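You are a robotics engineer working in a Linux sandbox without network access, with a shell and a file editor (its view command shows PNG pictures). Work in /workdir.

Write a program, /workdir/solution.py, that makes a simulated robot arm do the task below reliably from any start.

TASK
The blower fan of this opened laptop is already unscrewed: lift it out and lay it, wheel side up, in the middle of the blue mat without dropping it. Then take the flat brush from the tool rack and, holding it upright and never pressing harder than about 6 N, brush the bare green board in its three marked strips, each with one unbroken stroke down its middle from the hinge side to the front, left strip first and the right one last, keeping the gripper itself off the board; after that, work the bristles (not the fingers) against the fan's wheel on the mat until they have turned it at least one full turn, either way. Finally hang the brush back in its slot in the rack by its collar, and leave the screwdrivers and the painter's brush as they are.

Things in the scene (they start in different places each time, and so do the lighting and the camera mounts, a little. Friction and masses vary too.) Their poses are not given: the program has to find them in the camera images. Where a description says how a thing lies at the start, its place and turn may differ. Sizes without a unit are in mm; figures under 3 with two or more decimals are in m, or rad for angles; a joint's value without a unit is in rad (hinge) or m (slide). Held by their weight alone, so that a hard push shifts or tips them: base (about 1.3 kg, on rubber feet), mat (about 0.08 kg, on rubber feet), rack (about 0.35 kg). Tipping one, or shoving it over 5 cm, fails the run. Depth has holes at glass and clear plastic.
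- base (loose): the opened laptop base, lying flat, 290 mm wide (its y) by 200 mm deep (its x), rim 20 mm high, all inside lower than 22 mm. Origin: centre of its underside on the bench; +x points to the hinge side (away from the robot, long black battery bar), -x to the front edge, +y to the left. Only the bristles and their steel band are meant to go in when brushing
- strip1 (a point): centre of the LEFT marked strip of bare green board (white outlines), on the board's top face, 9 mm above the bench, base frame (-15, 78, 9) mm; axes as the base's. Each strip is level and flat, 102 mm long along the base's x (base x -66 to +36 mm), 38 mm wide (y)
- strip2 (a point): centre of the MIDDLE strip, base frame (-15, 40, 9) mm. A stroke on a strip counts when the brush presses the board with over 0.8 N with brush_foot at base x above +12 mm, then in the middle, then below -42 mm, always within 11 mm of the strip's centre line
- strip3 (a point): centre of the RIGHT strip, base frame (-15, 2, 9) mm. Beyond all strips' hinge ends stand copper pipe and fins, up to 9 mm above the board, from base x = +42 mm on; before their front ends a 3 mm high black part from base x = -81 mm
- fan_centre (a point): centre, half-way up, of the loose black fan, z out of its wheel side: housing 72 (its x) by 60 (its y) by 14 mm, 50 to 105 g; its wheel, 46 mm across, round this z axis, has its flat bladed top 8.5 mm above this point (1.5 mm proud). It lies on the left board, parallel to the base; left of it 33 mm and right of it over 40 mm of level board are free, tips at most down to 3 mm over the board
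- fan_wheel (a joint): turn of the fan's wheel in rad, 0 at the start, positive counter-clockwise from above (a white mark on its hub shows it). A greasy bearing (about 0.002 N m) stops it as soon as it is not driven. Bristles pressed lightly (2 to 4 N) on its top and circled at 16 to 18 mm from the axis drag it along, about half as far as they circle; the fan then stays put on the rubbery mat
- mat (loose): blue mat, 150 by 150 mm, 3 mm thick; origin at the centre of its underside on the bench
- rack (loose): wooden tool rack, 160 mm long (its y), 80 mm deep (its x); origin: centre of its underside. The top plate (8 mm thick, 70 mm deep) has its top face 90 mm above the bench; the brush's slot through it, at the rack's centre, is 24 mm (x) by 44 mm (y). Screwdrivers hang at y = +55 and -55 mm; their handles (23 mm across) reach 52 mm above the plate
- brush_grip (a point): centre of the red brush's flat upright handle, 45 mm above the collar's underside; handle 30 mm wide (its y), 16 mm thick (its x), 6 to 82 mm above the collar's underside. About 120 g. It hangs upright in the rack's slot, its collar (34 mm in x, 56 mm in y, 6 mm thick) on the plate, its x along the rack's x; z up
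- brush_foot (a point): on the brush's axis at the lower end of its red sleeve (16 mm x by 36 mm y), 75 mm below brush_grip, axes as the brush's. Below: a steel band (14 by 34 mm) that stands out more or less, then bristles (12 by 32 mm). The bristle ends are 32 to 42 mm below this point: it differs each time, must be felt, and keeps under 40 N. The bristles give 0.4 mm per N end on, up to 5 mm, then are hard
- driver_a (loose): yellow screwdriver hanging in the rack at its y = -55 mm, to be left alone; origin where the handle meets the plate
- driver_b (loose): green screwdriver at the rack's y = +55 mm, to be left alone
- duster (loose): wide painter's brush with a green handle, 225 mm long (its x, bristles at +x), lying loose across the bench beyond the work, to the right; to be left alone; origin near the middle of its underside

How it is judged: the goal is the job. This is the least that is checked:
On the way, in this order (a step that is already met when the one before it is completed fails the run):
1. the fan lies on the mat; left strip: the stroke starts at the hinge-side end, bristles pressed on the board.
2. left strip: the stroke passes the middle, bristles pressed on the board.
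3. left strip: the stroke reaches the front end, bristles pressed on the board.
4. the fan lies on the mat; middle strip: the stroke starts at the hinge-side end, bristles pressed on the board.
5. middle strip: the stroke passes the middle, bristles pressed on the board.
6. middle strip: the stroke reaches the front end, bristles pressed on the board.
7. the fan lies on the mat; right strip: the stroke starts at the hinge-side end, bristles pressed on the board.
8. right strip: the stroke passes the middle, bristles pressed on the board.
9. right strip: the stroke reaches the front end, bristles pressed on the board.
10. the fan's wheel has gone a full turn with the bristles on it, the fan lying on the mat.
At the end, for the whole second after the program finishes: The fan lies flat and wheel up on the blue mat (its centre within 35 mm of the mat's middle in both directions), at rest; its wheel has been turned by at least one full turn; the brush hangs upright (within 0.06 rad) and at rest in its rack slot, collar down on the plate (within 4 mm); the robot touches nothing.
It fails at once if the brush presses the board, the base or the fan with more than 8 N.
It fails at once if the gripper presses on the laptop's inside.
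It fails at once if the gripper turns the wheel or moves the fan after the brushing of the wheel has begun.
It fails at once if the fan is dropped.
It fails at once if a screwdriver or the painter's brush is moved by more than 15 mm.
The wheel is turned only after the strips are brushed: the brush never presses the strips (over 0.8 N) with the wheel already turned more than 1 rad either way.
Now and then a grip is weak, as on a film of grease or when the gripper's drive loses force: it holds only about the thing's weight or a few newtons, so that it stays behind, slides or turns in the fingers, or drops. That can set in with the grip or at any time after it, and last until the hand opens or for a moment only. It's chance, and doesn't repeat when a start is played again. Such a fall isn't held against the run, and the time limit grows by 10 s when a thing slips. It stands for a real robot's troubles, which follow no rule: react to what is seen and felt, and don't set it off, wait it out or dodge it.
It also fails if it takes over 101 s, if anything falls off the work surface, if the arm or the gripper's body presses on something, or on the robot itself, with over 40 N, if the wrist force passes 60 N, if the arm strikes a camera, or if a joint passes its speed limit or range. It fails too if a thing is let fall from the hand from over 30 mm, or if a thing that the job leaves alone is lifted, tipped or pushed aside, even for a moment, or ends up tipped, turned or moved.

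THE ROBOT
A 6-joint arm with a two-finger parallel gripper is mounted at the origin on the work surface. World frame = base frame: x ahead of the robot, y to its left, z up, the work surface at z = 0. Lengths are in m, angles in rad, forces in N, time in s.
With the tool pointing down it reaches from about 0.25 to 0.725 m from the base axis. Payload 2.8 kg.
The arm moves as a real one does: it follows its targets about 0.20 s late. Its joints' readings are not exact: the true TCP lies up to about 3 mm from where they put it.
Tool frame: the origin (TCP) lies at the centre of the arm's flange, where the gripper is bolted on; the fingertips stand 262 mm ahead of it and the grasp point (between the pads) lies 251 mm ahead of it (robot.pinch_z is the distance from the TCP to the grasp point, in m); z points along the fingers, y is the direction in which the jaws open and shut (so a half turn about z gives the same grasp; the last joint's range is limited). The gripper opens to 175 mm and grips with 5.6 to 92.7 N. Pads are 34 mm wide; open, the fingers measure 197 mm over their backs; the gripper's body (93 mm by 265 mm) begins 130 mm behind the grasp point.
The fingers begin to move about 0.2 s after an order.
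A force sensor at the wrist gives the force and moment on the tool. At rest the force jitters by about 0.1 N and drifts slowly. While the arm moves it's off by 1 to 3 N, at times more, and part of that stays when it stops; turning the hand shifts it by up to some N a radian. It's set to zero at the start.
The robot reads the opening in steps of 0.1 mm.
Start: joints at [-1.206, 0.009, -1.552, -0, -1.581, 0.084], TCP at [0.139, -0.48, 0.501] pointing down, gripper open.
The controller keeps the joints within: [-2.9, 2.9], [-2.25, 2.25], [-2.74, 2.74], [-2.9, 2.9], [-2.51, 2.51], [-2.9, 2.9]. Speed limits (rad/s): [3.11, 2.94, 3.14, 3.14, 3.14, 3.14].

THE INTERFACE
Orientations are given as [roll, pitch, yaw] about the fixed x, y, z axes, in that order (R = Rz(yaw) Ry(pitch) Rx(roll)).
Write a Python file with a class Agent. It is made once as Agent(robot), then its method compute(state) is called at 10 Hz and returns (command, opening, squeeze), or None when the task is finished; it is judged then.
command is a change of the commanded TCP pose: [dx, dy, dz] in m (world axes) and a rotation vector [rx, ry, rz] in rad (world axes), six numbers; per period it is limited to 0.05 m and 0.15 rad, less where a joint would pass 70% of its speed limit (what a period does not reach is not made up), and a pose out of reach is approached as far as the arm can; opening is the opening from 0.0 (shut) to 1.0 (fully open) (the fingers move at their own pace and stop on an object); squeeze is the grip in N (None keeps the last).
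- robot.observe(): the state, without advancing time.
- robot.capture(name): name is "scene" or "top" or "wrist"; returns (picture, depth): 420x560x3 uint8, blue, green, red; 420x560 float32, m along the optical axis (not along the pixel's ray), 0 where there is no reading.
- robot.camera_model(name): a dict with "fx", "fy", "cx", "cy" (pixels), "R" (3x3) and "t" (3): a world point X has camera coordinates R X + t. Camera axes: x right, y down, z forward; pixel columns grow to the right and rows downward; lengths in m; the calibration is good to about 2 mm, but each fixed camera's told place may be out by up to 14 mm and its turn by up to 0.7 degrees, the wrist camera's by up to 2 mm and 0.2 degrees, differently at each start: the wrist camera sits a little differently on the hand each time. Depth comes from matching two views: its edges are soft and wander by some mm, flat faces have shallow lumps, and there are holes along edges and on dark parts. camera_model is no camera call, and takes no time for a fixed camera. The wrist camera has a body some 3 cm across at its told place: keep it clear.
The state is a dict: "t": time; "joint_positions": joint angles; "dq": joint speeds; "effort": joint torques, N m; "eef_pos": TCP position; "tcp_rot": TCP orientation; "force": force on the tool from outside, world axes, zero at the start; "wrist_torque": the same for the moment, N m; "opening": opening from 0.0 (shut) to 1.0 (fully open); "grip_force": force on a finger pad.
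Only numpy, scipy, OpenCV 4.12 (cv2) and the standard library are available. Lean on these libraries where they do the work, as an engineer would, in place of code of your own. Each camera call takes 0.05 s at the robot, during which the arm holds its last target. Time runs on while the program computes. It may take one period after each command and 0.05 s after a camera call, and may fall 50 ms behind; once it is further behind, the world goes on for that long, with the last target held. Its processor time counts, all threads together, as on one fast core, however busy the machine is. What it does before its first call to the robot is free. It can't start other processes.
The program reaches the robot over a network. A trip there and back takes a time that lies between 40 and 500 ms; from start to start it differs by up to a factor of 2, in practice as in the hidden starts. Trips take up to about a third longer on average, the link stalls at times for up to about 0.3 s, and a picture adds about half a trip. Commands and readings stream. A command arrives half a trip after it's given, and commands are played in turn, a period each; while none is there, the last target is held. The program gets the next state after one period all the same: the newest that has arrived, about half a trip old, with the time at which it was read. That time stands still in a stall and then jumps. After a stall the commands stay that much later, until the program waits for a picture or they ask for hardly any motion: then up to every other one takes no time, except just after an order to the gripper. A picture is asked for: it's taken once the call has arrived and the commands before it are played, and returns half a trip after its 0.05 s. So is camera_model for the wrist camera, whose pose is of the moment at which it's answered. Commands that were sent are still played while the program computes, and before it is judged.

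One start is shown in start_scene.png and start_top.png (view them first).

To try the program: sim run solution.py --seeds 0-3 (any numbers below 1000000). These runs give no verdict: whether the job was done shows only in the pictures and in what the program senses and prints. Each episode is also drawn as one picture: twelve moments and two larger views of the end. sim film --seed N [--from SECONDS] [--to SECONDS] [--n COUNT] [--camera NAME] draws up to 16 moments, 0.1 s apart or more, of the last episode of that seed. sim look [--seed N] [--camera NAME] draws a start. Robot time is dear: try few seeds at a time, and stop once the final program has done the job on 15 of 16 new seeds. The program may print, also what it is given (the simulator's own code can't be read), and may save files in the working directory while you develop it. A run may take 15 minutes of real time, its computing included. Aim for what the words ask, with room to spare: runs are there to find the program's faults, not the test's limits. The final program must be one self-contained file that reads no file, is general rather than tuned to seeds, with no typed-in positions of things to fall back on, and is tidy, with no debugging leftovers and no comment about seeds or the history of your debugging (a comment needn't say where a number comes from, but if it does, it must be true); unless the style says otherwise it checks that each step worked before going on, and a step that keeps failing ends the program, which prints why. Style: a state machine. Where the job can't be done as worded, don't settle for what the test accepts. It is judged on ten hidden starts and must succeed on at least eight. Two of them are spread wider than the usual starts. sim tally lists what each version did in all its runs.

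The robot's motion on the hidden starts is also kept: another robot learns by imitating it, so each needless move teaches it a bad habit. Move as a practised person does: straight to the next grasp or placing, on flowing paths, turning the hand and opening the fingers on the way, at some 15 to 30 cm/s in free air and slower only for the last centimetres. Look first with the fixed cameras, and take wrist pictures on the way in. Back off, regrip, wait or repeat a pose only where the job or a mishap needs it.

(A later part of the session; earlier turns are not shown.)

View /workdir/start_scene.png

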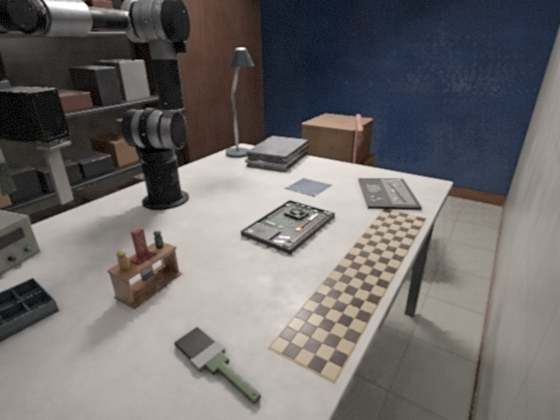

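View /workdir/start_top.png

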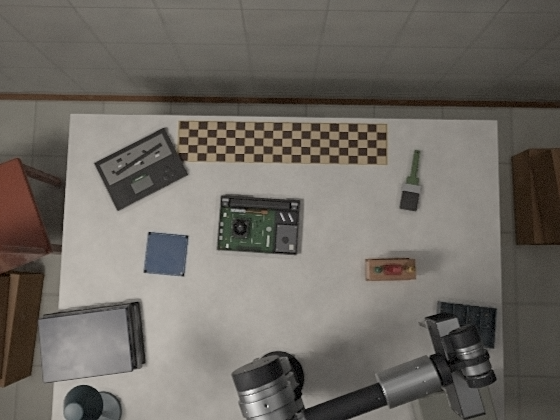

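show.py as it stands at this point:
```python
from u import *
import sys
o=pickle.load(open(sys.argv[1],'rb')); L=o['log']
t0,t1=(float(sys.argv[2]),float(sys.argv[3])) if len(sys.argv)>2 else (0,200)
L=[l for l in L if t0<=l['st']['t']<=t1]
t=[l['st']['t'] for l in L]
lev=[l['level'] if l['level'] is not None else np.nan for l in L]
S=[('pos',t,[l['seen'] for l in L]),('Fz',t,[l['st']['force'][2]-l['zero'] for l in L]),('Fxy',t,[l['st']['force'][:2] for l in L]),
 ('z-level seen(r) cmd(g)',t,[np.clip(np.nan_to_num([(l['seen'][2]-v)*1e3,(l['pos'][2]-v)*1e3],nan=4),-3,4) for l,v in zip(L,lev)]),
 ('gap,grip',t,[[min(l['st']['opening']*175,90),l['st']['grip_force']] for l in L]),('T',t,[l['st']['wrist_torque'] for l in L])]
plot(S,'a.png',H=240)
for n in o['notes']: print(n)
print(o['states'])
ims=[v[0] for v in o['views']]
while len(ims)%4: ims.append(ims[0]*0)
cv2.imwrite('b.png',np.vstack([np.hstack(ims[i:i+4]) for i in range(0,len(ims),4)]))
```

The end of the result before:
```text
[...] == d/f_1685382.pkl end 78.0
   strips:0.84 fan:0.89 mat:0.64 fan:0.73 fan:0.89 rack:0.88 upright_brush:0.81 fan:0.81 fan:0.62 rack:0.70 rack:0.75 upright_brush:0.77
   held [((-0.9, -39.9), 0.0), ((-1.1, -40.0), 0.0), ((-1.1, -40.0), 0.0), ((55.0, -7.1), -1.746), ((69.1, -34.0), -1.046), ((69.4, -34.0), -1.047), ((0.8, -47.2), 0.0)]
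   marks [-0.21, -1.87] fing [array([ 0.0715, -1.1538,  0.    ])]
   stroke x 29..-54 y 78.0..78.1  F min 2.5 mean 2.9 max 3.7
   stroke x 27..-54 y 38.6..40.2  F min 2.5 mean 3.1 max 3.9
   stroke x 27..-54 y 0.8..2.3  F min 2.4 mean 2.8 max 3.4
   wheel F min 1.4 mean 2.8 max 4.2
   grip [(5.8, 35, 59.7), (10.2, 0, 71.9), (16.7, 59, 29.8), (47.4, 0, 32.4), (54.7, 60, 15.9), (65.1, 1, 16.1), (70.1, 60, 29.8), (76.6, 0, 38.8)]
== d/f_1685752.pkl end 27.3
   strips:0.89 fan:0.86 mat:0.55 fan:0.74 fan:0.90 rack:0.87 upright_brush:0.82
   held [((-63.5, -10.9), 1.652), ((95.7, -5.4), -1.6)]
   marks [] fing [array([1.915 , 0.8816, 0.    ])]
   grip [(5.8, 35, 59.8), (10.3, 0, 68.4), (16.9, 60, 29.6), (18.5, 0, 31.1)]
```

```bash
cd /workdir; python3 show.py d/f_1685382.pkl 46 72 >/dev/null; cp a.png c.png; cp b.png e.png; python3 show.py d/f_1679301.pkl 19 36 >/dev/null; cp a.png g.png; python3 show.py d/f_1685752.pkl | tail
```

View /workdir/b.png

View /workdir/c.png

View /workdir/e.png

View /workdir/g.png

```text
                            [-0.0086,  1.    , -0.    ],
                            [-0.    ,  0.    ,  1.    ]]))))
('locate_fan', (array([ 0.4711, -0.4089,  0.0169]), -0.03860627750423753, 0.9008084535598755))
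('locate_rack', (array([0.4186, 0.4122, 0.0894]), 0.06342061687260772, 0.8713899850845337))
('locate_upright_brush', (array([0.4195, 0.4113, 0.0593]), 0.06342061687260772, 0.8208000659942627))
('fit_brush', (array([-0.0635,  0.    , -0.0109]), 1.6523195520789058, 0, 0.0))
('locate_lying_brush', ((array([0.6116, 0.3528, 0.0221]), np.float64(0.5573903396305837), 1.0), (array([-0.0635,  0.    , -0.0109]), 1.6523195520789058, 0, 0.0)))
('fit_brush', (array([ 0.0957,  0.    , -0.0054]), -1.6004039130905379, 1, 0.0))
('locate_lying_brush', ((array([0.5724, 0.3408, 0.0268]), np.float64(1.4964845399710982), 1.0), (array([ 0.0957,  0.    , -0.0054]), -1.6004039130905379, 1, 0.0)))
[(0.1, 'find_laptop'), (3.6, 'grasp_fan'), (5.8, 'lay_fan'), (10.3, 'find_brush'), (14.7, 'grasp_brush'), (16.9, 'feel_board'), (18.9, 'recover_brush'), (27.3, 'end')]
```

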